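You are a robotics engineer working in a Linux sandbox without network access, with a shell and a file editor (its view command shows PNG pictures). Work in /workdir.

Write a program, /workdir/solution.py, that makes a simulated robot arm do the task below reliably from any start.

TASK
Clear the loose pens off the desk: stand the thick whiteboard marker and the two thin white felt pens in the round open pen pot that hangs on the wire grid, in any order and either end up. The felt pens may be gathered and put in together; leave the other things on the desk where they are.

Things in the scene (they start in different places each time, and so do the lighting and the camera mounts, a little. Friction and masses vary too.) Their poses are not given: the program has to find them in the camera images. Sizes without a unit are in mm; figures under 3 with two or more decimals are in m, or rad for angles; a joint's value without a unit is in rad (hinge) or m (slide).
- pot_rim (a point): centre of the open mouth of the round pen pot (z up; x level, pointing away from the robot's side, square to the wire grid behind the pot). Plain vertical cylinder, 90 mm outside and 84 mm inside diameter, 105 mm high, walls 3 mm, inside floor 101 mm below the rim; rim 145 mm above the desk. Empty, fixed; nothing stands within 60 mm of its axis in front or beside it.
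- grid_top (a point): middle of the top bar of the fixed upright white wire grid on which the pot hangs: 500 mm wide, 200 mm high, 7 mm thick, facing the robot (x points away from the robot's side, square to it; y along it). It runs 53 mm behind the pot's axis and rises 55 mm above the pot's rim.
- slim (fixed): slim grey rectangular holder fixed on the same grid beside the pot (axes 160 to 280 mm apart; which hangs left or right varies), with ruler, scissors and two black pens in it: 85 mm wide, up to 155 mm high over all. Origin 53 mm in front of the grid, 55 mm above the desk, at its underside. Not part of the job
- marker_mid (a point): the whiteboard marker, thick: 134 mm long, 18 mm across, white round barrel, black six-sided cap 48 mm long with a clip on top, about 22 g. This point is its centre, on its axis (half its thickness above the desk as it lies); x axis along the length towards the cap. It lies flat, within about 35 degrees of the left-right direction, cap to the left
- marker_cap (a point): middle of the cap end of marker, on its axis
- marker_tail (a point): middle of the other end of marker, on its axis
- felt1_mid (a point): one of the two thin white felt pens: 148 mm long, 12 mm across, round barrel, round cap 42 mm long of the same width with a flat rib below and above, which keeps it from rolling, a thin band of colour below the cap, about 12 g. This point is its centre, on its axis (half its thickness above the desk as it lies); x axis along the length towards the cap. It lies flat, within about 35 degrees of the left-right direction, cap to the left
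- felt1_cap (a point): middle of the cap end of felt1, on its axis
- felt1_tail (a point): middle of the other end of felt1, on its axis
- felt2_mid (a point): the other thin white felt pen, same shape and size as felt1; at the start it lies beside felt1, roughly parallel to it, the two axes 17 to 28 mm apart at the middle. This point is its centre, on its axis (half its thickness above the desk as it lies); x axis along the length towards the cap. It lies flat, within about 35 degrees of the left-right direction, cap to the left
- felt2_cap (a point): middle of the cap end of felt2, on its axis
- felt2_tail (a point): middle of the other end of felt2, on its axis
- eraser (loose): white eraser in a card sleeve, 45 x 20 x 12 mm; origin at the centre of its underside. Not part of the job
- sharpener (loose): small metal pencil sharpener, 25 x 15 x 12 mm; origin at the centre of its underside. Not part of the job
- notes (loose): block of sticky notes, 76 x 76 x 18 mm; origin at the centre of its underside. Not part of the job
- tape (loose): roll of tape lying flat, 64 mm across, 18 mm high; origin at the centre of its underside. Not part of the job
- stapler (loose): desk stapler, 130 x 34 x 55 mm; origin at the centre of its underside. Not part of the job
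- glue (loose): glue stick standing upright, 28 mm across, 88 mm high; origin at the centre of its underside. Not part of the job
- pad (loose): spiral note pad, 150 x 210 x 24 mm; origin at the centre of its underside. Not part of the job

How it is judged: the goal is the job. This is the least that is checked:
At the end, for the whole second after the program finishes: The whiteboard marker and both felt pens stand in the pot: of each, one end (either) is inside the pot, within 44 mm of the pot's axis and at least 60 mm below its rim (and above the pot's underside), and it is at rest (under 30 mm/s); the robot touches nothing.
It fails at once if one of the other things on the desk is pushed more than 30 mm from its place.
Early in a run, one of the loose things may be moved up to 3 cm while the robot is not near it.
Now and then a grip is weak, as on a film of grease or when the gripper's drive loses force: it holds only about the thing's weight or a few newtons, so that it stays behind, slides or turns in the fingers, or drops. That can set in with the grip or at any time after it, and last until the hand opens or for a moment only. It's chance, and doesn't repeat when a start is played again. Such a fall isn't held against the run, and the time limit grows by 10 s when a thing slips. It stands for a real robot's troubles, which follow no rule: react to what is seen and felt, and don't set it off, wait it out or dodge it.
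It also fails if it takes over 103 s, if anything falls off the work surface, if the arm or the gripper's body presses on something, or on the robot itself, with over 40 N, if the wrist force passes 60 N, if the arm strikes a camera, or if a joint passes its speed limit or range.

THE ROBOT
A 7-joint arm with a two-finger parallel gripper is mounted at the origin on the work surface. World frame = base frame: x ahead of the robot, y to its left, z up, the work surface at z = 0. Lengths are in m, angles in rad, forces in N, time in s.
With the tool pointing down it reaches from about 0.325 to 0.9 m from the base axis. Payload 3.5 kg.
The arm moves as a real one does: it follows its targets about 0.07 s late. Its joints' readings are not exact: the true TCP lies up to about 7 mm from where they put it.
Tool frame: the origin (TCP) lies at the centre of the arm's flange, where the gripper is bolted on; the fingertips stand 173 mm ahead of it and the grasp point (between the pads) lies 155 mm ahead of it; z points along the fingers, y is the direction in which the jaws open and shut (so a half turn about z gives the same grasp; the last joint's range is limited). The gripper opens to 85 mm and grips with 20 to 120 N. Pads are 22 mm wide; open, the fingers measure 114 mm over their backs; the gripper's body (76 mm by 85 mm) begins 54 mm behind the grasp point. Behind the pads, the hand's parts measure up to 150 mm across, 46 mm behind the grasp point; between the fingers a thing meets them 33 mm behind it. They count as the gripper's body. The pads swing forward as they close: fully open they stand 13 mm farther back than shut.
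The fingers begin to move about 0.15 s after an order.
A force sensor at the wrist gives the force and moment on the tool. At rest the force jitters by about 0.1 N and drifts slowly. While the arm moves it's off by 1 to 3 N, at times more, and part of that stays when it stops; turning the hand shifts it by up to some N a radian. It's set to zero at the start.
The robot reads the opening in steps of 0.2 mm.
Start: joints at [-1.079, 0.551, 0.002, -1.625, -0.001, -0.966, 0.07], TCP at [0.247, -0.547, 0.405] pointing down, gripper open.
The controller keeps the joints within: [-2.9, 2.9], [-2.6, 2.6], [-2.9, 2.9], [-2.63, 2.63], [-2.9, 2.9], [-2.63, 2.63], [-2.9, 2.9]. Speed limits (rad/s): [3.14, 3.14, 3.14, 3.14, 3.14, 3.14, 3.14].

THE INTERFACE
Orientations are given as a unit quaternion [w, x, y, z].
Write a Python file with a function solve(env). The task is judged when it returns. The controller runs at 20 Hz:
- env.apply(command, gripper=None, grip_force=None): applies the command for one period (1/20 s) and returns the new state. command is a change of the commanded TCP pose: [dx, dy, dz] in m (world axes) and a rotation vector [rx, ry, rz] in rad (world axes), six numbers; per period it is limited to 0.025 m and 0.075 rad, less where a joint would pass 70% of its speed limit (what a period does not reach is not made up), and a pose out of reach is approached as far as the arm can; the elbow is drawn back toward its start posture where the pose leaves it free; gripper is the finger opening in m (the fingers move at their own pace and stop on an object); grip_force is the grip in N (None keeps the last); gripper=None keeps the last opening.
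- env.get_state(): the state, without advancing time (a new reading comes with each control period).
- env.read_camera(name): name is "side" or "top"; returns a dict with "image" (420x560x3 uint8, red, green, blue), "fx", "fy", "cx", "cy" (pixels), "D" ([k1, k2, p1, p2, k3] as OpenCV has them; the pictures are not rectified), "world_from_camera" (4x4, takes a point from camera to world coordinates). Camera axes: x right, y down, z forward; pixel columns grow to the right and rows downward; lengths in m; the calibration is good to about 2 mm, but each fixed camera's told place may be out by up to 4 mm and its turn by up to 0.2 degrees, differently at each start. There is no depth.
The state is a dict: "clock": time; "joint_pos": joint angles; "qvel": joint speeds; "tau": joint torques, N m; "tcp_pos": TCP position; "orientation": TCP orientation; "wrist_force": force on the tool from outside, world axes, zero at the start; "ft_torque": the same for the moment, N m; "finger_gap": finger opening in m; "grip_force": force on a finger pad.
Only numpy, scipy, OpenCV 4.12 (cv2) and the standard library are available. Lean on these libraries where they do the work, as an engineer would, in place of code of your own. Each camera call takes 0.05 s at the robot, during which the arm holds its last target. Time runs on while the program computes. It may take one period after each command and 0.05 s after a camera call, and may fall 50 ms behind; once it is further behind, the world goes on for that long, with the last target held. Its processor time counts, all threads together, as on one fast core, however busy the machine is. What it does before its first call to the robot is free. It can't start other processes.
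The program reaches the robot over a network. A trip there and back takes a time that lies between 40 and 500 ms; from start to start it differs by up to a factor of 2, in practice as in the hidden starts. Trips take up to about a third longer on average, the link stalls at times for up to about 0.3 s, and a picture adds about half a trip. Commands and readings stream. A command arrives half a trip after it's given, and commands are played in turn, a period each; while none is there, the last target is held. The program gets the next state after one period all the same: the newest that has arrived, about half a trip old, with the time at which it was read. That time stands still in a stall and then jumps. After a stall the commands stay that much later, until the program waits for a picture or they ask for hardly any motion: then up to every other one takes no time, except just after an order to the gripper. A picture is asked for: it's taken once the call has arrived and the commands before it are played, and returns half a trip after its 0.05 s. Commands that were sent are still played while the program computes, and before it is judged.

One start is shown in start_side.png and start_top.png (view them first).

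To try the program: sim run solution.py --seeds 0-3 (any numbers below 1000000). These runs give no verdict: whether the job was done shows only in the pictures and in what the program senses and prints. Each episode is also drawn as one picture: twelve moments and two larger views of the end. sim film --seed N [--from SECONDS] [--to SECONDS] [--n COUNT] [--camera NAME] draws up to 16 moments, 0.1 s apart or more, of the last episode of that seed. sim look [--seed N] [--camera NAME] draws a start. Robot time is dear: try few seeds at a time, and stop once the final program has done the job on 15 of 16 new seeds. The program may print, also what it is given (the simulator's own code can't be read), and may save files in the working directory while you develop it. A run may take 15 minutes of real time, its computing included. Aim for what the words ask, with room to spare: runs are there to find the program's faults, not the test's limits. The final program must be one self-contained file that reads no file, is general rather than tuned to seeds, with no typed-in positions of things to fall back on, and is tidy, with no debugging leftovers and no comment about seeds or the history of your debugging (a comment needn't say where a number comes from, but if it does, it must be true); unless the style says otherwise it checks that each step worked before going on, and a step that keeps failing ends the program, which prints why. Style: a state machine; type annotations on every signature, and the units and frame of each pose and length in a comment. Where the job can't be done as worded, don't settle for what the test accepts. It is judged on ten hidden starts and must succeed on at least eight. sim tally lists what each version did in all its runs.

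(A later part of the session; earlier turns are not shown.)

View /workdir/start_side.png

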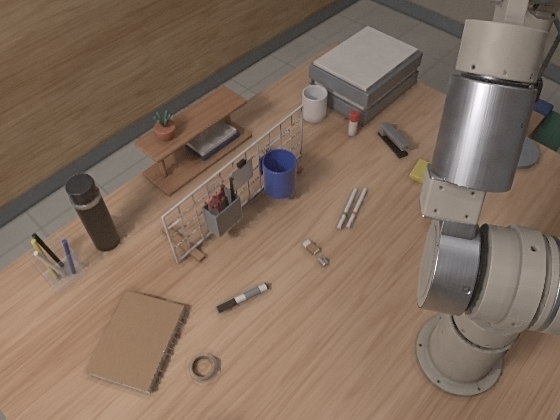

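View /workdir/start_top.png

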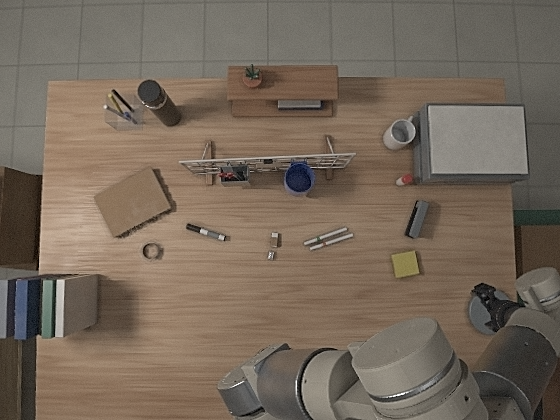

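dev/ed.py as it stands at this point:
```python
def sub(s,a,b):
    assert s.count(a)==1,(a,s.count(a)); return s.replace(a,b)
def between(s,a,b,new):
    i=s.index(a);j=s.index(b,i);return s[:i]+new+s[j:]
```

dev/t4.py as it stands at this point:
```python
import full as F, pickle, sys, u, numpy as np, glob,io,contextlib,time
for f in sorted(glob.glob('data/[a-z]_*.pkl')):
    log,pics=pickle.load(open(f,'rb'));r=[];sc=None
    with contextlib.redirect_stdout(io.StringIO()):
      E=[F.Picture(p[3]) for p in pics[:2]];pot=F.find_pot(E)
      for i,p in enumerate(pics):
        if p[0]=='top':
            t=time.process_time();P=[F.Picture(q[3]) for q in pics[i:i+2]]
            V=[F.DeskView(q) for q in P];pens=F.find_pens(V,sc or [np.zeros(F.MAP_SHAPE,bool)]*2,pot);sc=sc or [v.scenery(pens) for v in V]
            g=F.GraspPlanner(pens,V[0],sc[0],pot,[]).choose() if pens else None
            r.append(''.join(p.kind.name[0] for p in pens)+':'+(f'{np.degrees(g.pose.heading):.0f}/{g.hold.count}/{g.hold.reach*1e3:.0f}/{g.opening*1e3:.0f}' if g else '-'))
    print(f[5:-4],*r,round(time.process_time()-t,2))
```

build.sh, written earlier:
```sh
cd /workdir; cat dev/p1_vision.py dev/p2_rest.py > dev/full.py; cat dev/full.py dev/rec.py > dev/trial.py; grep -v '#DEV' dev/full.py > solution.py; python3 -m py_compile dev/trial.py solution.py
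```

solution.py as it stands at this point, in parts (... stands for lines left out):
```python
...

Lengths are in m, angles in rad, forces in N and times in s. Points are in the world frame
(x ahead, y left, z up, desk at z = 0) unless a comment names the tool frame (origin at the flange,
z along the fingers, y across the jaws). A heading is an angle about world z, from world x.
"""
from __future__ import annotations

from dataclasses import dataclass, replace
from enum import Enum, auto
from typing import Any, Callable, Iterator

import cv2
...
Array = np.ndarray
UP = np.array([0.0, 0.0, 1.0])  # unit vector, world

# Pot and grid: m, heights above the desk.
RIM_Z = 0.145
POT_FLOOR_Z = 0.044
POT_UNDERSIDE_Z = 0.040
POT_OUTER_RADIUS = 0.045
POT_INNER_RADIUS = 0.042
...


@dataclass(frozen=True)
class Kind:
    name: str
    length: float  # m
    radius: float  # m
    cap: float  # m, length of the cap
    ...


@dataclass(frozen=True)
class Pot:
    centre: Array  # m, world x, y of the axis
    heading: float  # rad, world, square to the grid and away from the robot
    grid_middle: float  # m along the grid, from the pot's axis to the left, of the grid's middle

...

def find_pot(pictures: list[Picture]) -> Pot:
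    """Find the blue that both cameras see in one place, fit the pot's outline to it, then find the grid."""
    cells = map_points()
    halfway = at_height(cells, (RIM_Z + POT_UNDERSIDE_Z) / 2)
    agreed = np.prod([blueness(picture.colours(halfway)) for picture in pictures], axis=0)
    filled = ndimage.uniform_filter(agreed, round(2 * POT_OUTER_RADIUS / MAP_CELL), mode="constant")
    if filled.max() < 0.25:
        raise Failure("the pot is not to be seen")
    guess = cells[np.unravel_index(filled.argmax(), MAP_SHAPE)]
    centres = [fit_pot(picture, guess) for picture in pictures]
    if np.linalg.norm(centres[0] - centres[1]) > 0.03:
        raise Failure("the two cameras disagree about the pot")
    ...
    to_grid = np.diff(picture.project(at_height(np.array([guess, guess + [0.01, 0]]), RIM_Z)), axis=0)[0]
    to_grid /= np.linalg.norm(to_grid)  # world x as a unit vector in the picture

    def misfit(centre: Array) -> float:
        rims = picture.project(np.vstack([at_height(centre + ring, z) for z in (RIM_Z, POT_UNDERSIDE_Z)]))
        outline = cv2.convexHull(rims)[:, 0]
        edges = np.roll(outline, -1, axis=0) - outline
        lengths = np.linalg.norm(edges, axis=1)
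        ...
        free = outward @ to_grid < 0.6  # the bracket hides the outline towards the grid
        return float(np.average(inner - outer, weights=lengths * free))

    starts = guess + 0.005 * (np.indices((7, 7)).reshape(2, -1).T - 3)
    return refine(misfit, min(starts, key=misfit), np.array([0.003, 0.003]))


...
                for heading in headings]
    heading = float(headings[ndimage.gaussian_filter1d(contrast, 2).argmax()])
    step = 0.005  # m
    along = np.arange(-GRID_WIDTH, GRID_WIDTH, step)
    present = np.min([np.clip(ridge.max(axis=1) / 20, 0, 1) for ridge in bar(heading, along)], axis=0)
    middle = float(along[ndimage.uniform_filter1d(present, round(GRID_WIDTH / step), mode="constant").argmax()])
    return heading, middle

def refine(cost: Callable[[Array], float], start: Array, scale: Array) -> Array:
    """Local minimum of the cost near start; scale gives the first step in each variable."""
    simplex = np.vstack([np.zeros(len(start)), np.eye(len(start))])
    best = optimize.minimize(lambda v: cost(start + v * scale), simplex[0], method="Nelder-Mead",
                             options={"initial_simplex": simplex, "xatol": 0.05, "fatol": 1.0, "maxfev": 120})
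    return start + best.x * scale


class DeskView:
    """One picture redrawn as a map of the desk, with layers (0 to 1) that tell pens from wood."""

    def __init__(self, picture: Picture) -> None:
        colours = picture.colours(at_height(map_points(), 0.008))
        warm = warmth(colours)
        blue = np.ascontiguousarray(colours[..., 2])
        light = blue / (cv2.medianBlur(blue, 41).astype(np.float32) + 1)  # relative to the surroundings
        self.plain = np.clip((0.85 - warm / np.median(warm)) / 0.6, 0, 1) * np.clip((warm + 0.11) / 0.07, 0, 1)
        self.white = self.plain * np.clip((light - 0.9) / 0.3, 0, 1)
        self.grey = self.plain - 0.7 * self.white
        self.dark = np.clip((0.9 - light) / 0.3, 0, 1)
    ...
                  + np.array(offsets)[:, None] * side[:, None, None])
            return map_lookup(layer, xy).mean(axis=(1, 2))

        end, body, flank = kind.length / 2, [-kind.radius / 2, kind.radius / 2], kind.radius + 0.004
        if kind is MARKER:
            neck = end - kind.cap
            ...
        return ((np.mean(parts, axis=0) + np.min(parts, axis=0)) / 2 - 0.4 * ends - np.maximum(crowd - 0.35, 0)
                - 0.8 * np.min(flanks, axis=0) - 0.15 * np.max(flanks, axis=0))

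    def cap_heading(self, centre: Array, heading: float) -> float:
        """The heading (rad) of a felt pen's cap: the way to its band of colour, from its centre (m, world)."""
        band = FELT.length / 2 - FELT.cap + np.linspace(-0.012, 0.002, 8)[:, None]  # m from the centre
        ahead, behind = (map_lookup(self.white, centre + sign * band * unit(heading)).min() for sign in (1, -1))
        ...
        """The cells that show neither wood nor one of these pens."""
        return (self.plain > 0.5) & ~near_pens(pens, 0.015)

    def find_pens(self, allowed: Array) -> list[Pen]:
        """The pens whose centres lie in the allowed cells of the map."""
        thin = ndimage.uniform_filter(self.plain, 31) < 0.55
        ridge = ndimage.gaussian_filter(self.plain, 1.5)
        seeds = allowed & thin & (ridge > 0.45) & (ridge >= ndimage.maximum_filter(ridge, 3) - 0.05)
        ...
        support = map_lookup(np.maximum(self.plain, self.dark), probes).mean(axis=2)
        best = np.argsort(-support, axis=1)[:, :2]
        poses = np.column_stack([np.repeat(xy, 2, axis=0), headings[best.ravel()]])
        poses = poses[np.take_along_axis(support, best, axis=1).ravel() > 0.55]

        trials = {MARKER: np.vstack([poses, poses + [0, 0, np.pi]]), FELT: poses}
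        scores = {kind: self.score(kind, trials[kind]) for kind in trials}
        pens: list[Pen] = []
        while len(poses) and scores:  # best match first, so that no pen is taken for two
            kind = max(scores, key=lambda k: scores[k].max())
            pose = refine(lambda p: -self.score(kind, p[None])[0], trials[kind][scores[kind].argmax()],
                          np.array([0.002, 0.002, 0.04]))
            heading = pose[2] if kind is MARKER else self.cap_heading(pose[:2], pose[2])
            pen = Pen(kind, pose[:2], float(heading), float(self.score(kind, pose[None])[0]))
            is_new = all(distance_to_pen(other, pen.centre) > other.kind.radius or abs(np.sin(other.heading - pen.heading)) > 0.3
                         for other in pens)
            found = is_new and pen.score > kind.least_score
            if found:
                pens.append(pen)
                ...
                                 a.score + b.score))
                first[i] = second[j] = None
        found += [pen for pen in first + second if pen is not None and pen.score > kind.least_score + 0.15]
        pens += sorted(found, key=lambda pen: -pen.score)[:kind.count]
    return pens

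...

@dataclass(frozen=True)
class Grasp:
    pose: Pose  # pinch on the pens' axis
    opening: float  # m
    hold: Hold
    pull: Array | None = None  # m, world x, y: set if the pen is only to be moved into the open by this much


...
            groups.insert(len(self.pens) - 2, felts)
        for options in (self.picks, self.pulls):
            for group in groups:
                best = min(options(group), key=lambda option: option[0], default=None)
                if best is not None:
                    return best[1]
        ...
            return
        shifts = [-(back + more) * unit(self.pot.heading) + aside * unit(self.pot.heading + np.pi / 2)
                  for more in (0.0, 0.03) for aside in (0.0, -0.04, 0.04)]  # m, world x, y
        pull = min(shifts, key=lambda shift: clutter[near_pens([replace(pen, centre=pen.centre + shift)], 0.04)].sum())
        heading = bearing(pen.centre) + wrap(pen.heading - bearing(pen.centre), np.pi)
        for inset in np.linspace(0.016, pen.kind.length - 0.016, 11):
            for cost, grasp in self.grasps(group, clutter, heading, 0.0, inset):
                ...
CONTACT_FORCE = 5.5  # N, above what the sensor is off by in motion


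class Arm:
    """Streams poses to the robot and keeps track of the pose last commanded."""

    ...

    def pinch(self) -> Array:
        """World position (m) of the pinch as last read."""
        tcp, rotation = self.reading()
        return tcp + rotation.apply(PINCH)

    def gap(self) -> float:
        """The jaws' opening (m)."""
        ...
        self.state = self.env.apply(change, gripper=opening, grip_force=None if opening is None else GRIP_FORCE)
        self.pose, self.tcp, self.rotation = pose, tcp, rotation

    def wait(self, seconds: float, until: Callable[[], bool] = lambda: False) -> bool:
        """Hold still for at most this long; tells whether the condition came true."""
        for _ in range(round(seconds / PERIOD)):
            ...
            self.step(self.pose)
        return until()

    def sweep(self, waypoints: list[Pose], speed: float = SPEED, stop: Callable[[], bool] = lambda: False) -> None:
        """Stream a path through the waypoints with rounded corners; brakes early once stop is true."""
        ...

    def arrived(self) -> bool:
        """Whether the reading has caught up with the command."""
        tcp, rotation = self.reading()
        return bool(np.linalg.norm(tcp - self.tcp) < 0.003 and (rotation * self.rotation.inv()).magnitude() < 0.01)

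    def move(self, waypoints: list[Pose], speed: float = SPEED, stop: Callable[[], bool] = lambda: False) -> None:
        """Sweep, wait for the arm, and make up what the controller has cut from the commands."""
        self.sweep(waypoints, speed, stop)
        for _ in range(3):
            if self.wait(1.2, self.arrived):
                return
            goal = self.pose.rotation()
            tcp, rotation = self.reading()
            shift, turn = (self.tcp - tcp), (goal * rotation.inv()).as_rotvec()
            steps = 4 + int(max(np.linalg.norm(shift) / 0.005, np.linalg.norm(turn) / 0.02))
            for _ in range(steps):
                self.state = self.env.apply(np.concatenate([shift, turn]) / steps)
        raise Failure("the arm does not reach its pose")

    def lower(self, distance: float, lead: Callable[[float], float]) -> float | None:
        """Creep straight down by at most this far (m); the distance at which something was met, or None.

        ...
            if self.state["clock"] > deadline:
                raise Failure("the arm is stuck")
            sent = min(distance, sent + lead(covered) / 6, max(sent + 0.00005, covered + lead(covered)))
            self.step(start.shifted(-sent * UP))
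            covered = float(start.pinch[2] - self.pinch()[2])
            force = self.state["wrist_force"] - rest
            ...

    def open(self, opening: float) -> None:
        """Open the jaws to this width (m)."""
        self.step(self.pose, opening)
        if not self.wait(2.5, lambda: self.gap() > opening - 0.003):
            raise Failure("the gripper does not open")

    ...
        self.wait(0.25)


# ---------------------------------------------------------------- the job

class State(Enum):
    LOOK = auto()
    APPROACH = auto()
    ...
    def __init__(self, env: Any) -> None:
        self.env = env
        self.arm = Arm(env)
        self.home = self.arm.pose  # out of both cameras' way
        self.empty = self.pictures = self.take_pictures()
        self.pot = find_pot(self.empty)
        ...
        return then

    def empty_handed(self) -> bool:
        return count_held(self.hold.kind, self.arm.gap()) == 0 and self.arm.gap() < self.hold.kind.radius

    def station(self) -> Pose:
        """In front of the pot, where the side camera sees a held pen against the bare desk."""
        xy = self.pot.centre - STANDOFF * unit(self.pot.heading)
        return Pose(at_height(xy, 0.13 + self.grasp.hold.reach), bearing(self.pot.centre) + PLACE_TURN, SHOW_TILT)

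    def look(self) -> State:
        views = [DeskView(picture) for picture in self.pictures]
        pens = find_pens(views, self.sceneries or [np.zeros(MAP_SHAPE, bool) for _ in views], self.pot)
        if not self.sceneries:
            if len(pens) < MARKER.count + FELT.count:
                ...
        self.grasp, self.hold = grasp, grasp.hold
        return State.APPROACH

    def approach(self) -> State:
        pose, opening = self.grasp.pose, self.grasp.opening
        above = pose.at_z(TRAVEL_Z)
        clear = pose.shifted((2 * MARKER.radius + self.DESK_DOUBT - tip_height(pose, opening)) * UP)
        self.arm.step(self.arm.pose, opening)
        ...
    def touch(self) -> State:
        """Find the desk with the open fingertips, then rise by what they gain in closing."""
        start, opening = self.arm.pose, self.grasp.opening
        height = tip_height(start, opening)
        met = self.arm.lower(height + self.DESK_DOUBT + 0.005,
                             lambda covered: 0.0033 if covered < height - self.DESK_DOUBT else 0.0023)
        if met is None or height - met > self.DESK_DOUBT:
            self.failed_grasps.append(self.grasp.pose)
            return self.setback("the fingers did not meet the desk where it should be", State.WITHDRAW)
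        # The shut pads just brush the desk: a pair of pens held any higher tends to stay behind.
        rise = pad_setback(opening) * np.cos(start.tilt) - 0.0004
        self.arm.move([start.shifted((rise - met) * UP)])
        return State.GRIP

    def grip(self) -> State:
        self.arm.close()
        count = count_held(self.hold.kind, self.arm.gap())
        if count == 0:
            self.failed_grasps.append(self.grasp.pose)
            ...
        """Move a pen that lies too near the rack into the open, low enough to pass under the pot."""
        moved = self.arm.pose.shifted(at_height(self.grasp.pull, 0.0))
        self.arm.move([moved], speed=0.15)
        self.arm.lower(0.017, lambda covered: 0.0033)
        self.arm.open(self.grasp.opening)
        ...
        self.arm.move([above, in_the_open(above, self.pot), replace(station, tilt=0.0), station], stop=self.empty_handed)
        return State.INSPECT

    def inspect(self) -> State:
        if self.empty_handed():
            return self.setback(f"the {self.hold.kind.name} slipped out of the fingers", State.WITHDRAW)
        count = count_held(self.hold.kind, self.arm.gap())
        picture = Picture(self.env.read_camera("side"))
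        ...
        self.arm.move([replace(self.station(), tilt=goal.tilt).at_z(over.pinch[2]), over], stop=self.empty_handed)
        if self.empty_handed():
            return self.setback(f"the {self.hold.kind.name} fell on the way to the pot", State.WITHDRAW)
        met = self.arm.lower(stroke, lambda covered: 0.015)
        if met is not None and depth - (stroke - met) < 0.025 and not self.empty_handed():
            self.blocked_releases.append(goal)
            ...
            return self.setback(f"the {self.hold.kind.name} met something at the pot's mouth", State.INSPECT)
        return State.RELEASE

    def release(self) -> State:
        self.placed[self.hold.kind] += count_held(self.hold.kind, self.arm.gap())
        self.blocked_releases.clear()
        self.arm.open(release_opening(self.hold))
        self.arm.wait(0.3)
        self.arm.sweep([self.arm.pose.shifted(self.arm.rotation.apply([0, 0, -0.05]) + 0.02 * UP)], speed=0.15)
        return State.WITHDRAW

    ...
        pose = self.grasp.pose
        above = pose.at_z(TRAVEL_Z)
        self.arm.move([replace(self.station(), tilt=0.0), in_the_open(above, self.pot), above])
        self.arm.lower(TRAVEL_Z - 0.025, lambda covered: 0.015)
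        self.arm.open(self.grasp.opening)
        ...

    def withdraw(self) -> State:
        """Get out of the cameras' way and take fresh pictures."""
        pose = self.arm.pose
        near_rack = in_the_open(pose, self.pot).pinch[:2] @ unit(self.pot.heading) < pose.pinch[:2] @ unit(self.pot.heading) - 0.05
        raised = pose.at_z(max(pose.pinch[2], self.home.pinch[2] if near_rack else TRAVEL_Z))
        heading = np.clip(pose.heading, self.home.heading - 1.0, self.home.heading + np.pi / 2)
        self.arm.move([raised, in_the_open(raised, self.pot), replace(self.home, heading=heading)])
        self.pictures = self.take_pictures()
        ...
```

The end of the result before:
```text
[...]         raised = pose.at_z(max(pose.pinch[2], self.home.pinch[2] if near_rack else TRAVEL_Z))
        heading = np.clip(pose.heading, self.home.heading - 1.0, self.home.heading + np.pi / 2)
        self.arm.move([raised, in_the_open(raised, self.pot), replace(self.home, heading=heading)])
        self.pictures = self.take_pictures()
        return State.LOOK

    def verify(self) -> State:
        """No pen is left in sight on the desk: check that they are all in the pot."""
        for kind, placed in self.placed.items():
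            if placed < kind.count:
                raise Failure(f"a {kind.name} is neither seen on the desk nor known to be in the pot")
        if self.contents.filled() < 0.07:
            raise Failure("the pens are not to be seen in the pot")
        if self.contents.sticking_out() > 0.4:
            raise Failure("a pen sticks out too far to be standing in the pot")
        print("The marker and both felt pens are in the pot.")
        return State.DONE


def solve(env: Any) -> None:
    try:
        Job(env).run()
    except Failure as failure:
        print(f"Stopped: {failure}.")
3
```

```bash
cd /workdir; python3 - <<'E'
import sys; sys.path.insert(0,'dev')
from ed import *
s=open('dev/p1_vision.py').read()
s=sub(s,"POT_FLOOR_Z = 0.044\n","")
s=sub(s,"from typing","from functools import partial\nfrom operator import attrgetter, itemgetter\nfrom typing")
s=sub(s,"# Pot and grid: m, heights above the desk.","# Pot and grid, in m; a name that ends in _Z is a height above the desk.")
s=sub(s,"A heading is an angle about world z, from world x.\n","""A heading is an angle about world z, from world x.

The marker goes first, then the two felt pens together: look, feel for the desk, grip near the cap,
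tilt the hand until the pen hangs, check it with the side camera, lower it into the pot, look again.
""")
s=sub(s,"class Kind:\n",'class Kind:\n    """A kind of pen, and how many of it there are."""\n')
s=sub(s,"class Pot:\n",'class Pot:\n    """Where the pot and the grid behind it stand."""\n')
s=sub(s,"    cells = map_points()\n","    cells = map_points()  # m, world x, y\n")
s=sub(s,"filled.argmax(), MAP_SHAPE)]\n","filled.argmax(), MAP_SHAPE)]  # m, world x, y\n")
s=sub(s,"    def misfit(centre: Array) -> float:\n",'    def misfit(centre: Array) -> float:\n        """Lowest when there is wood just outside the outline of a pot here (m, world x, y) and none inside."""\n')
s=sub(s,"reshape(2, -1).T - 3)\n","reshape(2, -1).T - 3)  # m, world x, y\n")
s=sub(s,"    along = np.arange(-GRID_WIDTH, GRID_WIDTH, step)\n","    along = np.arange(-GRID_WIDTH, GRID_WIDTH, step)  # m left of the pot\n")
s=between(s,"    simplex = np.vstack","\n\nclass DeskView",'''    def scaled_cost(steps: Array) -> float:
        return cost(start + steps * scale)

    simplex = np.vstack([np.zeros(len(start)), np.eye(len(start))])
    best = optimize.minimize(scaled_cost, simplex[0], method="Nelder-Mead",
                             options={"initial_simplex": simplex, "xatol": 0.05, "fatol": 1.0, "maxfev": 120})
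    return start + best.x * scale
''')
s=sub(s,"(0.85 - warm / np.median(warm)) / 0.6, 0, 1) * np.clip((warm + 0.11) / 0.07, 0, 1)\n","(0.85 - warm / np.median(warm)) / 0.6, 0, 1)  # neither the colour of wood ...\n        self.plain *= np.clip((warm + 0.11) / 0.07, 0, 1)  # ... nor blue\n")
s=between(s,"        end, body, flank =","\n    def cap_heading",'''        end, body, flank = kind.length / 2, [-kind.radius / 2, kind.radius / 2], kind.radius + 0.004  # m
        if kind is MARKER:  # black cap, white collar, grey label, white tail
            neck = end - kind.cap  # m
            parts = [patch(self.dark, neck + 0.003, end - 0.003, body),
                     patch(self.white, neck - 0.018, neck - 0.003, body),
                     patch(self.grey, -end + 0.024, neck - 0.026, body),
                     patch(self.plain, -end + 0.003, -end + 0.018, body)]
        else:
            stops = np.linspace(-end + 0.002, end - 0.002, 5)  # m
            parts = [patch(self.white, a, b, body) for a, b in zip(stops, stops[1:])]
        # A pen has wood beyond both ends and along at least one flank, and is not the edge of something big.
        ends = patch(self.plain, end + 0.003, end + 0.009, [0]) + patch(self.plain, -end - 0.009, -end - 0.003, [0])
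        flanks = [patch(self.plain if kind is MARKER else self.white, -end, end, [sign * flank]) for sign in (-1, 1)]
        crowd = np.max([patch(self.plain, -end, end, [sign * 0.03, sign * 0.04, sign * 0.05]) for sign in (-1, 1)], 0)
        return ((np.mean(parts, axis=0) + np.min(parts, axis=0)) / 2 - 0.4 * ends - np.maximum(crowd - 0.35, 0)
                - 0.8 * np.min(flanks, axis=0) - 0.15 * np.max(flanks, axis=0))

    def misfit(self, kind: Kind, pose: Array) -> float:
        """Minus the score of one pose (world x, y in m and heading in rad)."""
        return -float(self.score(kind, pose[None])[0])
''')
s=sub(s,'''    def find_pens(self, allowed: Array) -> list[Pen]:
        """The pens whose centres lie in the allowed cells of the map."""
''','''    def likely_poses(self, allowed: Array) -> Array:
        """Poses (world x, y in m and heading in rad) along the thin, straight things in the allowed cells."""
''')
s=sub(s,'''        poses = poses[np.take_along_axis(support, best, axis=1).ravel() > 0.55]

''','''        return poses[np.take_along_axis(support, best, axis=1).ravel() > 0.55]

    def find_pens(self, allowed: Array) -> list[Pen]:
        """The pens whose centres lie in the allowed cells of the map."""
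        poses = self.likely_poses(allowed)
''')
s=between(s,"            kind = max(scores, key=lambda","            heading = pose[2]",'''            kind = max(((kind, score.max()) for kind, score in scores.items()), key=itemgetter(1))[0]
            pose = refine(partial(self.misfit, kind), trials[kind][scores[kind].argmax()], np.array([0.002, 0.002, 0.04]))
''')
s=sub(s,"float(self.score(kind, pose[None])[0]))\n            is_new","-self.misfit(kind, pose))\n            is_new")
s=between(s,"            is_new = all(","            found = is_new",'''            is_new = all(distance_to_pen(other, pen.centre) > other.kind.radius
                         or abs(np.sin(other.heading - pen.heading)) > 0.3 for other in pens)
''')
s=sub(s,"at most 1\n","at most 1 per camera\n")
open('dev/p1_vision.py','w').write(s)

s=open('dev/p2_rest.py').read()
s=sub(s,"sorted(found, key=lambda pen: -pen.score)",'sorted(found, key=attrgetter("score"), reverse=True)')
s=sub(s,"key=lambda option: option[0], default","key=itemgetter(0), default")
s=between(s,"        pull = min(shifts","        heading = bearing(pen.centre)",'''        crowding = [clutter[near_pens([replace(pen, centre=pen.centre + shift)], 0.04)].sum() for shift in shifts]
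        pull = shifts[np.argmin(crowding)]
''')
s=sub(s,"class Arm:",'''def never() -> bool:
    return False


class Arm:''')
s=s.replace("= lambda: False","= never")
s=sub(s,"self.wait(1.2, self.arrived)","self.wait(2.0, self.arrived)")
s=sub(s,'''            goal = self.pose.rotation()
            tcp, rotation = self.reading()
            shift, turn = (self.tcp - tcp), (goal * rotation.inv()).as_rotvec()
''','''            tcp, rotation = self.reading()
            shift, turn = self.tcp - tcp, (self.rotation * rotation.inv()).as_rotvec()  # m and rad, world axes
''')
s=between(s,"    def lower(","            self.step(start.shifted(-sent",'''    def lower(self, distance: float, leads: tuple[float, float], change_at: float = 0.0) -> float | None:
        """Creep straight down by at most this far (m); the distance at which something was met, or None.

        The command keeps within a lead (m) of the latest reading, which bounds the overshoot whatever
        the link's delay. The first lead holds until change_at (m) is covered, the second from there on.
        """
        self.wait(0.2)
        start, rest = self.pose, np.array(self.state["wrist_force"])  # N, world axes
        sent = covered = 0.0  # m below the start, as commanded and as read
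        deadline = self.state["clock"] + 12.0
        while covered < distance - 0.003:
            if self.state["clock"] > deadline:
                raise Failure("the arm is stuck")
            lead = leads[0] if covered < change_at else leads[1]
            sent = min(distance, sent + lead / 6, max(sent + 0.00005, covered + lead))
''')
s=s.replace("def lower(self, distance: float, leads: tuple[float, float], change_at: float = 0.0)","def lower(self, distance: float, lead: float, careful_from: float = np.inf)")
s=sub(s,"""The command keeps within a lead (m) of the latest reading, which bounds the overshoot whatever
        the link's delay. The first lead holds until change_at (m) is covered, the second from there on.""","""The command keeps within the lead (m) of the latest reading, which bounds the overshoot whatever
        the link's delay. Beyond careful_from (m) the lead is the shortest.""")
s=sub(s,"""            lead = leads[0] if covered < change_at else leads[1]
            sent = min(distance, sent + lead / 6, max(sent + 0.00005, covered + lead))
""","""            ahead = lead if covered < careful_from else CAREFUL_LEAD  # m
            sent = min(distance, sent + ahead / 6, max(sent + 0.00005, covered + ahead))
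""")
s=sub(s,"in motion\n","""in motion
# How far (m) a command may run ahead of the reading while feeling downwards:
PEN_LEAD = 0.015  # with a pen foremost, which slides in the fingers
FINGER_LEAD = 0.0033  # with the fingertips foremost; they press with about 14 N per mm
CAREFUL_LEAD = 0.0023  # where the desk is expected
""")
s=sub(s,""",
                             lambda covered: 0.0033 if covered < height - self.DESK_DOUBT else 0.0023)""",", FINGER_LEAD, height - self.DESK_DOUBT)")
s=s.replace("lambda covered: 0.015","PEN_LEAD").replace("lambda covered: 0.0033","FINGER_LEAD")
s=between(s,"        self.step(self.pose, opening)\n        if not self.wait","\n\n# ------",'''        def is_open() -> bool:
            return self.gap() > opening - 0.003

        self.step(self.pose, opening)
        if not self.wait(2.5, is_open):
            raise Failure("the gripper does not open")

    def close(self) -> None:
        """Close the jaws until they grip or meet."""
        def is_closed() -> bool:
            return self.state["grip_force"] > GRIP_FORCE / 2 or self.gap() < 0.002

        self.step(self.pose, 0.0)
        self.wait(2.5, is_closed)
        self.wait(0.25)
''')
s=sub(s,"return count_held(self.hold.kind, self.arm.gap()) == 0 and self.arm.gap() < self.hold.kind.radius","return self.arm.gap() < self.hold.kind.radius")
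s=between(s,"        pose = self.arm.pose\n        near_rack","        heading = np.clip(pose.heading",'''        pose = self.arm.pose
        near_rack = np.linalg.norm(in_the_open(pose, self.pot).pinch - pose.pinch) > 0.05
        raised = pose.at_z(max(pose.pinch[2], self.home.pinch[2] if near_rack else TRAVEL_Z))
''')
s=sub(s,"        height = tip_height(start, opening)\n","        height = tip_height(start, opening)  # m above the desk, going by the joints' readings\n")
s=sub(s,"np.cos(start.tilt) - 0.0004\n","np.cos(start.tilt) - 0.0004  # m\n")
s=sub(s,"    def look(self) -> State:\n",'    def look(self) -> State:\n        """Find the pens that are left in the latest pictures and choose the next grasp."""\n')
s=sub(s,"    def approach(self) -> State:\n",'    def approach(self) -> State:\n        """Bring the open fingertips down to just above the height of any pen."""\n')
s=sub(s,"    def grip(self) -> State:\n",'    def grip(self) -> State:\n        """Close the jaws, and check by opening and force what they hold."""\n')
s=sub(s,"    def inspect(self) -> State:\n",'    def inspect(self) -> State:\n        """Check that the pens are still held, and see whether they have turned or slid."""\n')
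s=sub(s,"    def release(self) -> State:\n",'    def release(self) -> State:\n        """Let go and back away along the fingers."""\n')
s=sub(s,"        self.arm.sweep([self.arm.pose.shifted(self.arm.rotation.apply([0, 0, -0.05]) + 0.02 * UP)], speed=0.15)","        away = self.arm.rotation.apply([0, 0, -0.05]) + 0.02 * UP  # m, world axes\n        self.arm.sweep([self.arm.pose.shifted(away)], speed=0.15)")
s=sub(s,"        xy = self.pot.centre - STANDOFF * unit(self.pot.heading)\n","        xy = self.pot.centre - STANDOFF * unit(self.pot.heading)  # m, world\n")
s=sub(s,"self.home = self.arm.pose  # out","self.home = self.arm.pose  # world; the start pose is out")
s=sub(s,"    pose: Pose  # pinch on the pens' axis","    \"\"\"How to take hold of a pen or a pair, and what will then be held.\"\"\"\n    pose: Pose  # world, with the pinch on the pens' axis")
s=sub(s,"    pull: Array","    pull: Array")
s=sub(s,"# ---------------------------------------------------------------- the job\n","# ---------------------------------------------------------------- the job\n# Every Pose below is a world pose of the hand (m, rad); every opening and gap is in m.\n")
open('dev/p2_rest.py','w').write(s)
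E
sh dev/build.sh; grep -n lambda solution.py; awk 'length>120{print FILENAME":"NR": "length}' solution.py; python3 -m pyflakes solution.py; python3 dev/t4.py | cut -c1-80 | tail -12; sed -n '/^def find_pens/,/^# ----.*motion/p' solution.py
```

```text
solution.py:304: 122
solution.py:480: 121
solution.py:529: 123
solution.py:557: 121
solution.py:574: 121
solution.py:658: 122
solution.py:946: 121
d_4113154 mff:84/1/76/48 ff:86/2/124/61 ff:45/2/116/80 :- 0.31
d_4136194 mff:96/1/76/48 ff:84/2/124/65 :- 0.32
d_4145740 mff:78/1/76/48 ff:81/2/124/71 ff:80/2/124/59 :- 0.17
d_4284312 mff:67/1/76/48 ff:94/2/124/62 :- 0.14
d_4285108 mff:93/1/76/48 ff:69/2/124/67 ff:69/2/124/66 :- 0.26
d_4373748 mff:73/1/76/48 mff:73/1/76/48 ff:86/2/124/62 ff:86/2/124/59 :- 0.19
d_4377965 mff:108/1/76/48 ff:89/2/124/65 :- 0.26
d_4434786 mff:65/1/76/48 ff:97/2/124/63 :- 0.24
e_4113154 mff:84/1/76/48 ff:86/2/124/60 :- 0.18
e_4284312 mff:67/1/76/48 ff:94/2/124/61 :- 0.2
e_4285108 mff:93/1/76/48 mff:69/2/124/65 m:49/1/57/48 m:50/1/76/48 :- 0.16
e_4377965 mff:108/1/76/48 ff:88/2/124/65 ff:55/2/124/68 :- 0.15
def find_pens(views: list[DeskView], sceneries: list[Array], pot: Pot) -> list[Pen]:
    """The pens on the desk in front of the grid that both cameras see, or that one sees beyond doubt."""
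    in_front = (map_points() - pot.centre) @ unit(pot.heading) < GRID_BEHIND_POT - 0.02
    sightings = [view.find_pens(in_front & ~ndimage.binary_dilation(scenery, iterations=2))
                 for view, scenery in zip(views, sceneries)]
    pens = []
    for kind in (MARKER, FELT):
        first, second = ([pen for pen in seen if pen.kind is kind] for seen in sightings)
        misses = np.array([np.sum((a.centre - b.centre) ** 2) for a in first for b in second])  # m^2
        misses = np.minimum(misses, 0.025 ** 2).reshape(len(first), len(second))
        found = []
        for i, j in zip(*optimize.linear_sum_assignment(misses)):
            if misses[i, j] < 0.025 ** 2:
                a, b = first[i], second[j]
                found.append(Pen(kind, (a.centre + b.centre) / 2, a.heading + wrap(b.heading - a.heading, np.pi) / 2,
                                 a.score + b.score))
                first[i] = second[j] = None
        found += [pen for pen in first + second if pen is not None and pen.score > kind.least_score + 0.15]
        pens += sorted(found, key=attrgetter("score"), reverse=True)[:kind.count]
    return pens


class PotView:
    """What has come into the pot since it was seen empty."""

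    def __init__(self, pictures: list[Picture], empty: list[Picture], pot: Pot) -> None:
        self.pictures, self.pot = pictures, pot
        self.changed = []  # per picture, 0 to 1
        self.mouths = []  # per picture, 1 where it looks into the pot
        rim = at_height(pot.centre + POT_INNER_RADIUS * unit(np.linspace(0, 2 * np.pi, 32)), RIM_Z)
        for now, before in zip(pictures, empty):
            a, b = (cv2.GaussianBlur(p.image.astype(np.float32), (0, 0), 0.8) for p in (now, before))
            hue_change = np.abs(warmth(a) - warmth(b)) / 0.25
            light_change = np.abs(np.log((a.sum(axis=2) + 20) / (b.sum(axis=2) + 20))) / 0.7
            self.changed.append(np.clip(2 * np.maximum(hue_change, light_change) - 0.7, 0, 1))
            mouth = np.zeros(a.shape[:2], np.float32)
            self.mouths.append(cv2.fillConvexPoly(mouth, np.round(now.project(rim)).astype(np.int32), 1.0))

    def filled(self) -> float:
        """The share of the pot's mouth that pens cover, as a mean over the cameras."""
        return float(np.mean([np.sum(c * m) / m.sum() for c, m in zip(self.changed, self.mouths)]))

    def occupied(self, points: Array) -> Array:
        """How likely (0 to 1) a pen is at or near each world point (m) in or above the pot."""
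        votes = []
        for picture, changed, mouth in zip(self.pictures, self.changed, self.mouths):
            pixels = np.moveaxis(picture.project(points), -1, 0)[::-1]
            seen = ndimage.map_coordinates(cv2.GaussianBlur(changed, (0, 0), 2.0), pixels, order=1)
            hidden = (points[..., 2] < RIM_Z) & (ndimage.map_coordinates(mouth, pixels, order=0) == 0)
            votes.append(np.where(hidden, 0.4, seen))
        return np.prod(votes, axis=0)

    def sticking_out(self) -> float:
        """How likely (0 to 1) a pen lies over the rim, farther out than one that stands on the floor can lean."""
        ring = self.pot.centre + 0.082 * unit(np.linspace(0, 2 * np.pi, 90))  # m, world x, y
        return float(self.occupied(np.array([at_height(ring, z) for z in RIM_Z + np.arange(0.005, 0.05, 0.01)])).max())


# ---------------------------------------------------------------- hand

FINGERTIP = 0.173  # m, tool z of the fingertips with the jaws shut
PINCH = np.array([0.007, 0.0, 0.167])  # m, tool frame: where a pen picked off the desk crosses the pads


@dataclass(frozen=True)
class Pose:
    """A pose of the hand with the jaws' travel level."""
    pinch: Array  # m, world position of PINCH
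    heading: float  # rad, world heading of tool x
    tilt: float  # rad: 0 points straight down, positive swings the fingertips towards the heading

    def rotation(self) -> Rotation:
        """World from tool."""
        return Rotation.from_euler("ZYX", [self.heading, -self.tilt, np.pi])

    def to_world(self, points: Array) -> Array:
        """World coordinates of tool-frame points (m)."""
        return self.pinch + (points - PINCH) @ self.rotation().as_matrix().T

    def shifted(self, offset: Array) -> Pose:
        """The pose moved by a world vector (m)."""
        return replace(self, pinch=self.pinch + offset)

    def at_z(self, z: float) -> Pose:
        """The pose with the pinch at this height above the desk (m)."""
        return replace(self, pinch=at_height(self.pinch[:2], z))


def pad_setback(gap: float) -> float:
    """How far (m) the pads stand back from their shut place at this opening (m); they swing on an arc."""
    link, lean = 0.057, 0.0055  # m; these give 13 mm when fully open
    return float(link - np.sqrt(link ** 2 - (gap / 2 - lean) ** 2))


def hand_outline(gap: float) -> Array:
    """Tool-frame points (m) on the outer edges of the hand at this opening (m); rows 0 to 3 are the fingertips."""
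    tip = FINGERTIP - pad_setback(gap)
    # Tool z, half thickness along x and half width along y, from the fingertips to the flange.
    sections = np.array([[tip, 0.011, gap / 2 + 0.008], [tip - 0.036, 0.013, gap / 2 + 0.015],
                         [tip - 0.052, 0.019, gap / 2 + 0.033], [0.075, 0.019, 0.070],
                         [0.101, 0.038, 0.043], [0.0, 0.038, 0.043], [-0.1, 0.04, 0.04]])
    steps = np.arange(0, len(sections) - 0.9, 0.25)
    z, x, y = (np.interp(steps, np.arange(len(sections)), column) for column in sections.T)
    return np.array([[sx * x[i], sy * y[i], z[i]] for i in range(len(z)) for sx in (-1, 1) for sy in (-1, 1)])


def tip_height(pose: Pose, gap: float) -> float:
    """Height above the desk (m) of the lowest corner of the fingertips."""
    return float(pose.to_world(hand_outline(gap)[:4])[:, 2].min())


@dataclass(frozen=True)
class Hold:
    """The pen, or pair of pens side by side, in the fingers."""
    kind: Kind
    count: int
    plumb_tilt: float  # rad, the hand's tilt at which the free end points straight down
    reach: float  # m from the pinch to the free end

    def direction(self) -> Array:
        """Unit vector in the tool frame from the pinch to the free end."""
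        return np.array([-np.sin(self.plumb_tilt), 0.0, np.cos(self.plumb_tilt)])


def count_held(kind: Kind, gap: float) -> int:
    """How many pens side by side fit the opening (m) of the closed jaws; 0 if it fits none."""
    count = round(gap / (2 * kind.radius))
    return count if count <= kind.count and abs(gap - count * 2 * kind.radius) < 0.005 else 0


def see_hold(picture: Picture, background: Picture, pose: Pose, hold: Hold) -> Hold | None:
    """Measure how the pens sit in the fingers; None if they are not seen as one straight bundle."""
    tilts = np.radians(np.arange(-44, 91, 2))
    radii = np.arange(0.030, 0.156, 0.002)  # m from the pinch
    offsets = np.arange(-0.030, 0.0301, 0.002)  # m across the pen
    along = np.stack([-np.sin(tilts), 0 * tilts, np.cos(tilts)], axis=1)  # tool frame
    across = np.cross(along, [0, 1, 0])
    fan = (PINCH + along[:, None, None] * radii[:, None] + across[:, None, None] * offsets[:, None, None])
    points = pose.to_world(fan).reshape(-1, len(radii), 3)
    now, before = (p.colours(points).astype(np.float32) for p in (picture, background))
    paler = np.clip((warmth(before) - warmth(now) - 0.02) / 0.05, 0, 1)
    darker = np.clip((0.62 - now.sum(axis=2) / (before.sum(axis=2) + 1)) / 0.12, 0, 1)
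    shape = (len(tilts), len(offsets), len(radii))
    pen = np.maximum(paler, darker).reshape(shape)
    on_wood = (warmth(before) > 0.11).reshape(shape)[:, 9:-9]  # elsewhere a pen may not show

    core = ndimage.uniform_filter1d(pen, 5, axis=1)[:, 9:-9]  # tilt, offset up to 12 mm, radius
    bar = core - np.minimum(pen[:, :-18], pen[:, 18:])
    runs = np.cumsum(np.where(on_wood, bar - 0.4, np.maximum(bar - 0.4, 0.02)), axis=2)
    scores = runs.max(axis=2) - 150 * np.abs(offsets[9:-9])
    best, offset = np.unravel_index(scores.argmax(), scores.shape)
    end = runs[best, offset].argmax()
    stray = scores[np.abs(tilts - tilts[best]) > np.radians(30)].max()
    if scores.max() < 3 or (hold.count > 1 and stray > 7):
        return None
    strip = pen[best, offset + 2:offset + 17, :end + 1] + 1e-3
    middles = offsets[offset + 2:offset + 17] @ strip / strip.sum(axis=0)  # m across, at each radius
    slope = np.polyfit(radii[:end + 1], middles, 1, w=strip.max(axis=0))[0]
    plumb_tilt = float(tilts[best] + np.arctan(slope))
    reach = float(radii[end] - hold.kind.radius * hold.count)  # the end's own width shows as length
    # Small differences from what is expected are more likely the picture's fault than the grip's.
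    return replace(hold, plumb_tilt=plumb_tilt if abs(plumb_tilt - hold.plumb_tilt) > np.radians(8) else hold.plumb_tilt,
                   reach=hold.reach if -0.015 < reach - hold.reach < 0.024 else reach)


# ---------------------------------------------------------------- planning

PICK_TILT = np.radians(-25)  # leaning at the pick spares the wrist part of the quarter turn
OUTWARD_PICK_TILT = np.radians(-11)  # when the lean points the fingers away from the base
SHOW_TILT = np.radians(50)  # at which a held pen is shown to the side camera
PLACE_TILT = np.radians(60)  # at most
PLACE_LEAN = np.radians(15)  # of a pen from the vertical at release, so that it settles away from the hand
PLACE_TURN = np.radians(52)  # hand's heading less the pot's bearing; keeps the wrist bent and in range
PLACE_DEPTH = 0.060  # m of the lower end below the rim at release, if the pen reaches that far
LEAST_REACH = 0.055  # m of pen beyond the pinch that is enough to get it into the pot
TRAVEL_Z = 0.16  # m, height of the pinch over the open desk
STANDOFF = 0.17  # m in front of the pot's axis, where the hand can turn freely
HOLDER_DEPTH = 0.065  # m that the slim holder stands out from the grid
HOLDER_OFFSET = 0.22  # m from the pot, towards and past the grid's middle, give or take the range
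HOLDER_RANGE = 0.105  # m, includes half its width
HOLDER_TOP_Z = 0.21  # m


@dataclass(frozen=True)
class Grasp:
    """How to take hold of a pen or a pair, and what will then be held."""
    pose: Pose  # world, with the pinch on the pens' axis
    opening: float  # m
    hold: Hold
    pull: Array | None = None  # m, world x, y: set if the pen is only to be moved into the open by this much


def bearing(xy: Array) -> float:
    """Heading (rad) of a world point as seen from the robot's base."""
    return float(np.arctan2(xy[1], xy[0]))


def in_the_open(pose: Pose, pot: Pot) -> Pose:
    """The pose drawn back from the grid to the standoff, if it is nearer than that."""
    excess = (pose.pinch[:2] - pot.centre) @ unit(pot.heading) + STANDOFF
    return pose.shifted(at_height(-max(excess, 0.0) * unit(pot.heading), 0.0))


def rack_clearance(points: Array, pot: Pot) -> float:
    """Least level distance (m) from the world points that are low enough to the pot, the grid and the holder."""
    offsets = points[points[:, 2] < HOLDER_TOP_Z + 0.015, :2] - pot.centre
    ahead = GRID_BEHIND_POT - offsets @ unit(pot.heading)  # m in front of the grid
    left = offsets @ unit(pot.heading + np.pi / 2)  # m along the grid from the pot
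    to_pot = np.linalg.norm(offsets, axis=1) - POT_OUTER_RADIUS
    to_grid = np.maximum(ahead - 0.004, np.abs(left - pot.grid_middle) - GRID_WIDTH / 2 - 0.03)
    to_holder = np.maximum(ahead - HOLDER_DEPTH, np.abs(left - np.copysign(HOLDER_OFFSET, pot.grid_middle)) - HOLDER_RANGE)
    return float(np.min([to_pot, to_grid, to_holder]))


class GraspPlanner:
    """Chooses where to take hold, from the top camera's view of the desk."""

    def __init__(self, pens: list[Pen], view: DeskView, scenery: Array, pot: Pot, failed: list[Pose]) -> None:
        self.pens, self.view, self.pot, self.failed = pens, view, pot, failed
        bulky = ndimage.binary_opening(scenery, np.ones((11, 11)))
        self.bulky = ndimage.binary_dilation(bulky, iterations=5).astype(float)  # desk map: the hand stays off

    def choose(self) -> Grasp | None:
        """The marker first, as thin pens slide past it more easily than it past them; then the felt pens."""
        groups = [[pen] for pen in self.pens]
        felts = [pen for pen in self.pens if pen.kind is FELT]
        if len(felts) == 2 and abs(wrap(felts[0].heading - felts[1].heading, np.pi)) < np.radians(25):
            groups.insert(len(self.pens) - 2, felts)
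        for options in (self.picks, self.pulls):
            for group in groups:
                best = min(options(group), key=itemgetter(0), default=None)
                if best is not None:
                    return best[1]
        return None

    def clutter(self, group: list[Pen]) -> Array:
        """Desk map (0 to 1) of everything but these pens."""
        others = [pen for pen in self.pens if not any(pen is member for member in group)]
        return np.maximum(np.maximum(self.view.plain, self.view.dark) * ~near_pens(group, 0.012), near_pens(others, 0.0))

    def grasps(self, group: list[Pen], clutter: Array, heading: float, tilt: float,
               inset: float) -> Iterator[tuple[float, Grasp]]:
        """Cost and grasp for each opening that has room, pinching at the inset (m) from the end towards the heading."""
        kind, axis, side = group[0].kind, unit(heading), unit(heading + np.pi / 2)
        middle = np.mean([pen.centre for pen in group], axis=0) + (kind.length / 2 - inset) * axis
        along = np.array([(middle - pen.centre) @ axis for pen in group])  # m from each centre to the pads
        lanes = [(pen.centre - middle) @ side + run * np.tan(pen.heading - heading)
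                 for pen, run in zip(group, along)]  # m across, where each axis passes the pads
        if np.ptp(lanes) > 0.048 or np.abs(along).max() > kind.length / 2 - 0.015:
            return
        pose = Pose(at_height(middle + np.mean(lanes) * side, kind.radius), heading, tilt)
        repeats = sum(np.linalg.norm(pose.pinch - other.pinch) < 0.008 for other in self.failed)
        for margin in (0.015, 0.009, 0.005):  # m between each pad and the pens
            opening = float(min(np.ptp(lanes) + 2 * kind.radius + 2 * margin, 0.080))
            hand = pose.to_world(hand_outline(opening))
            if rack_clearance(hand, self.pot) < 0.010 or map_lookup(self.bulky, hand[hand[:, 2] < 0.13, :2]).max() > 0.5:
                continue
            footprint = (pose.pinch[:2] + np.linspace(-0.022, 0.012, 8)[:, None, None] * axis
                         + np.linspace(-1, 1, 25)[:, None] * (opening / 2 + 0.016) * side)
            cost = 40 * map_lookup(clutter, footprint).mean() - 120 * margin + 0.7 * repeats
            yield cost, Grasp(pose, opening, Hold(kind, len(group), np.pi / 2 + tilt, kind.length - inset))

    def picks(self, group: list[Pen]) -> Iterator[tuple[float, Grasp]]:
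        """Costs and grasps near one end that leave the other free to go into the pot."""
        kind, clutter = group[0].kind, self.clutter(group)
        centre = np.mean([pen.centre for pen in group], axis=0)
        line = group[0].heading + np.mean([wrap(pen.heading - group[0].heading, np.pi) for pen in group])
        stagger = abs((group[0].centre - centre) @ unit(line))  # m
        # Turned farther from the pen's bearing, the last joint runs out of range, or near the base the elbow.
        most_turn = np.interp(np.linalg.norm(centre), [0.38, 0.45], np.radians([95, 160]))
        for turn in (wrap(line - bearing(centre)), wrap(line + np.pi - bearing(centre))):
            if not np.radians(-125) < turn < most_turn:
                continue
            heading = bearing(centre) + turn
            tilt = float(np.interp(abs(turn), np.radians([100, 120]), [PICK_TILT, OUTWARD_PICK_TILT]))
            strain = abs(turn - np.radians(15)) + 2 * max(turn - np.radians(95), 0)
            cap_up = all(np.cos(heading - pen.heading) > 0 for pen in group)
            penalty = 0.0 if cap_up else 8.0  # a cap at the bottom of the pot is a ledge for later pens to catch on
            if len(group) == 2:  # two round barrels roll each other out of the pads; their ribbed caps hold
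                best_inset = max(0.024, stagger + 0.018)
            else:  # on the round barrel, near the centre of mass
                best_inset = kind.cap + 0.010
            for shift in (0.0, 0.012, -0.012, 0.024, -0.024):  # m
                if kind.length - best_inset - shift > LEAST_REACH + 0.008:
                    for cost, grasp in self.grasps(group, clutter, heading, tilt, best_inset + shift):
                        yield cost + strain + penalty + 40 * abs(shift), grasp

    def pulls(self, group: list[Pen]) -> Iterator[tuple[float, Grasp]]:
        """Costs and grasps with the hand upright, anywhere along a pen, to move it to a free place in the open."""
        if len(group) > 1:
            return
        pen, clutter = group[0], self.clutter(group)
        back = (pen.centre - self.pot.centre) @ unit(self.pot.heading) + STANDOFF + 0.04  # m
        if back < 0.02:
            return
        shifts = [-(back + more) * unit(self.pot.heading) + aside * unit(self.pot.heading + np.pi / 2)
                  for more in (0.0, 0.03) for aside in (0.0, -0.04, 0.04)]  # m, world x, y
        crowding = [clutter[near_pens([replace(pen, centre=pen.centre + shift)], 0.04)].sum() for shift in shifts]
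        pull = shifts[np.argmin(crowding)]
        heading = bearing(pen.centre) + wrap(pen.heading - bearing(pen.centre), np.pi)
        for inset in np.linspace(0.016, pen.kind.length - 0.016, 11):
            for cost, grasp in self.grasps(group, clutter, heading, 0.0, inset):
                yield cost + 10 * abs(inset - pen.kind.length / 2), replace(grasp, pull=pull)


def release_opening(hold: Hold) -> float:
    """Opening (m) that frees the pens and keeps the hand narrow."""
    return 2 * hold.kind.radius * hold.count + 0.014


def plan_release(hold: Hold, pot: Pot, contents: PotView, blocked: list[Pose]) -> Pose:
    """The pose with the pens in the pot that can be reached from straight above, clear of wall, grid and other pens."""
    tilt = float(np.clip(hold.plumb_tilt - PLACE_LEAN, PICK_TILT, PLACE_TILT))
    base = Pose(np.zeros(3), bearing(pot.centre) + PLACE_TURN, tilt)
    down, jaws = base.rotation().apply([hold.direction(), [0, 1, 0]])
    outline = base.to_world(hand_outline(release_opening(hold)))  # m, world axes, from the pinch
    lanes = hold.kind.radius * np.linspace(1 - hold.count, hold.count - 1, hold.count)  # m along the jaws
    lowest = max(RIM_Z + 0.030, RIM_Z - PLACE_DEPTH - hold.reach * down[2])  # m, of the pinch
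    options = []
    for x in np.arange(-0.036, 0.0361, 0.004):
        for y in np.arange(-0.036, 0.0361, 0.004):
            xy = pot.centre + [x, y]
            over_grid = (xy + outline[:, :2] - pot.centre) @ unit(pot.heading) > GRID_BEHIND_POT - 0.014
            z = max(lowest, GRID_TOP_Z + 0.012 - outline[over_grid, 2].min(initial=np.inf))
            pinch = at_height(xy, z)
            path = pinch + np.linspace(0, hold.reach, 12)[:, None, None] * down + lanes[:, None] * jaws
            inside = path[path[..., 2] < RIM_Z + 0.005]
            if len(inside) == 0:
                continue
            to_wall = POT_INNER_RADIUS - hold.kind.radius - np.linalg.norm(inside[:, :2] - pot.centre, axis=1).max()
            repeats = sum(np.linalg.norm(xy - other.pinch[:2]) < 0.010 for other in blocked)
            # A foot on the near side of the axis keeps a leaning pen from rolling round the rim.
            foot = (path[-1, :, :2].mean(axis=0) - pot.centre) @ unit(base.heading)  # m beyond the axis
            cost = 100 * max(0.015 - to_wall, 0) - 3 * to_wall + 6 * foot + 25 * (z - lowest) + 0.5 * repeats
            options.append((cost, pinch, path))
    if not options:
        raise Failure("the pen does not reach into the pot")
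    costs, pinches, paths = (np.array(column) for column in zip(*options))
    swept = paths + np.arange(0, 0.101, 0.02)[:, None, None, None, None] * UP  # height, option, along, lane
    costs += 3 * contents.occupied(swept).mean(axis=(0, 2, 3)) + 1.5 * contents.occupied(swept[:, :, -1]).max(axis=(0, 2))
    return replace(base, pinch=pinches[costs.argmin()])


# ---------------------------------------------------------------- motion
```

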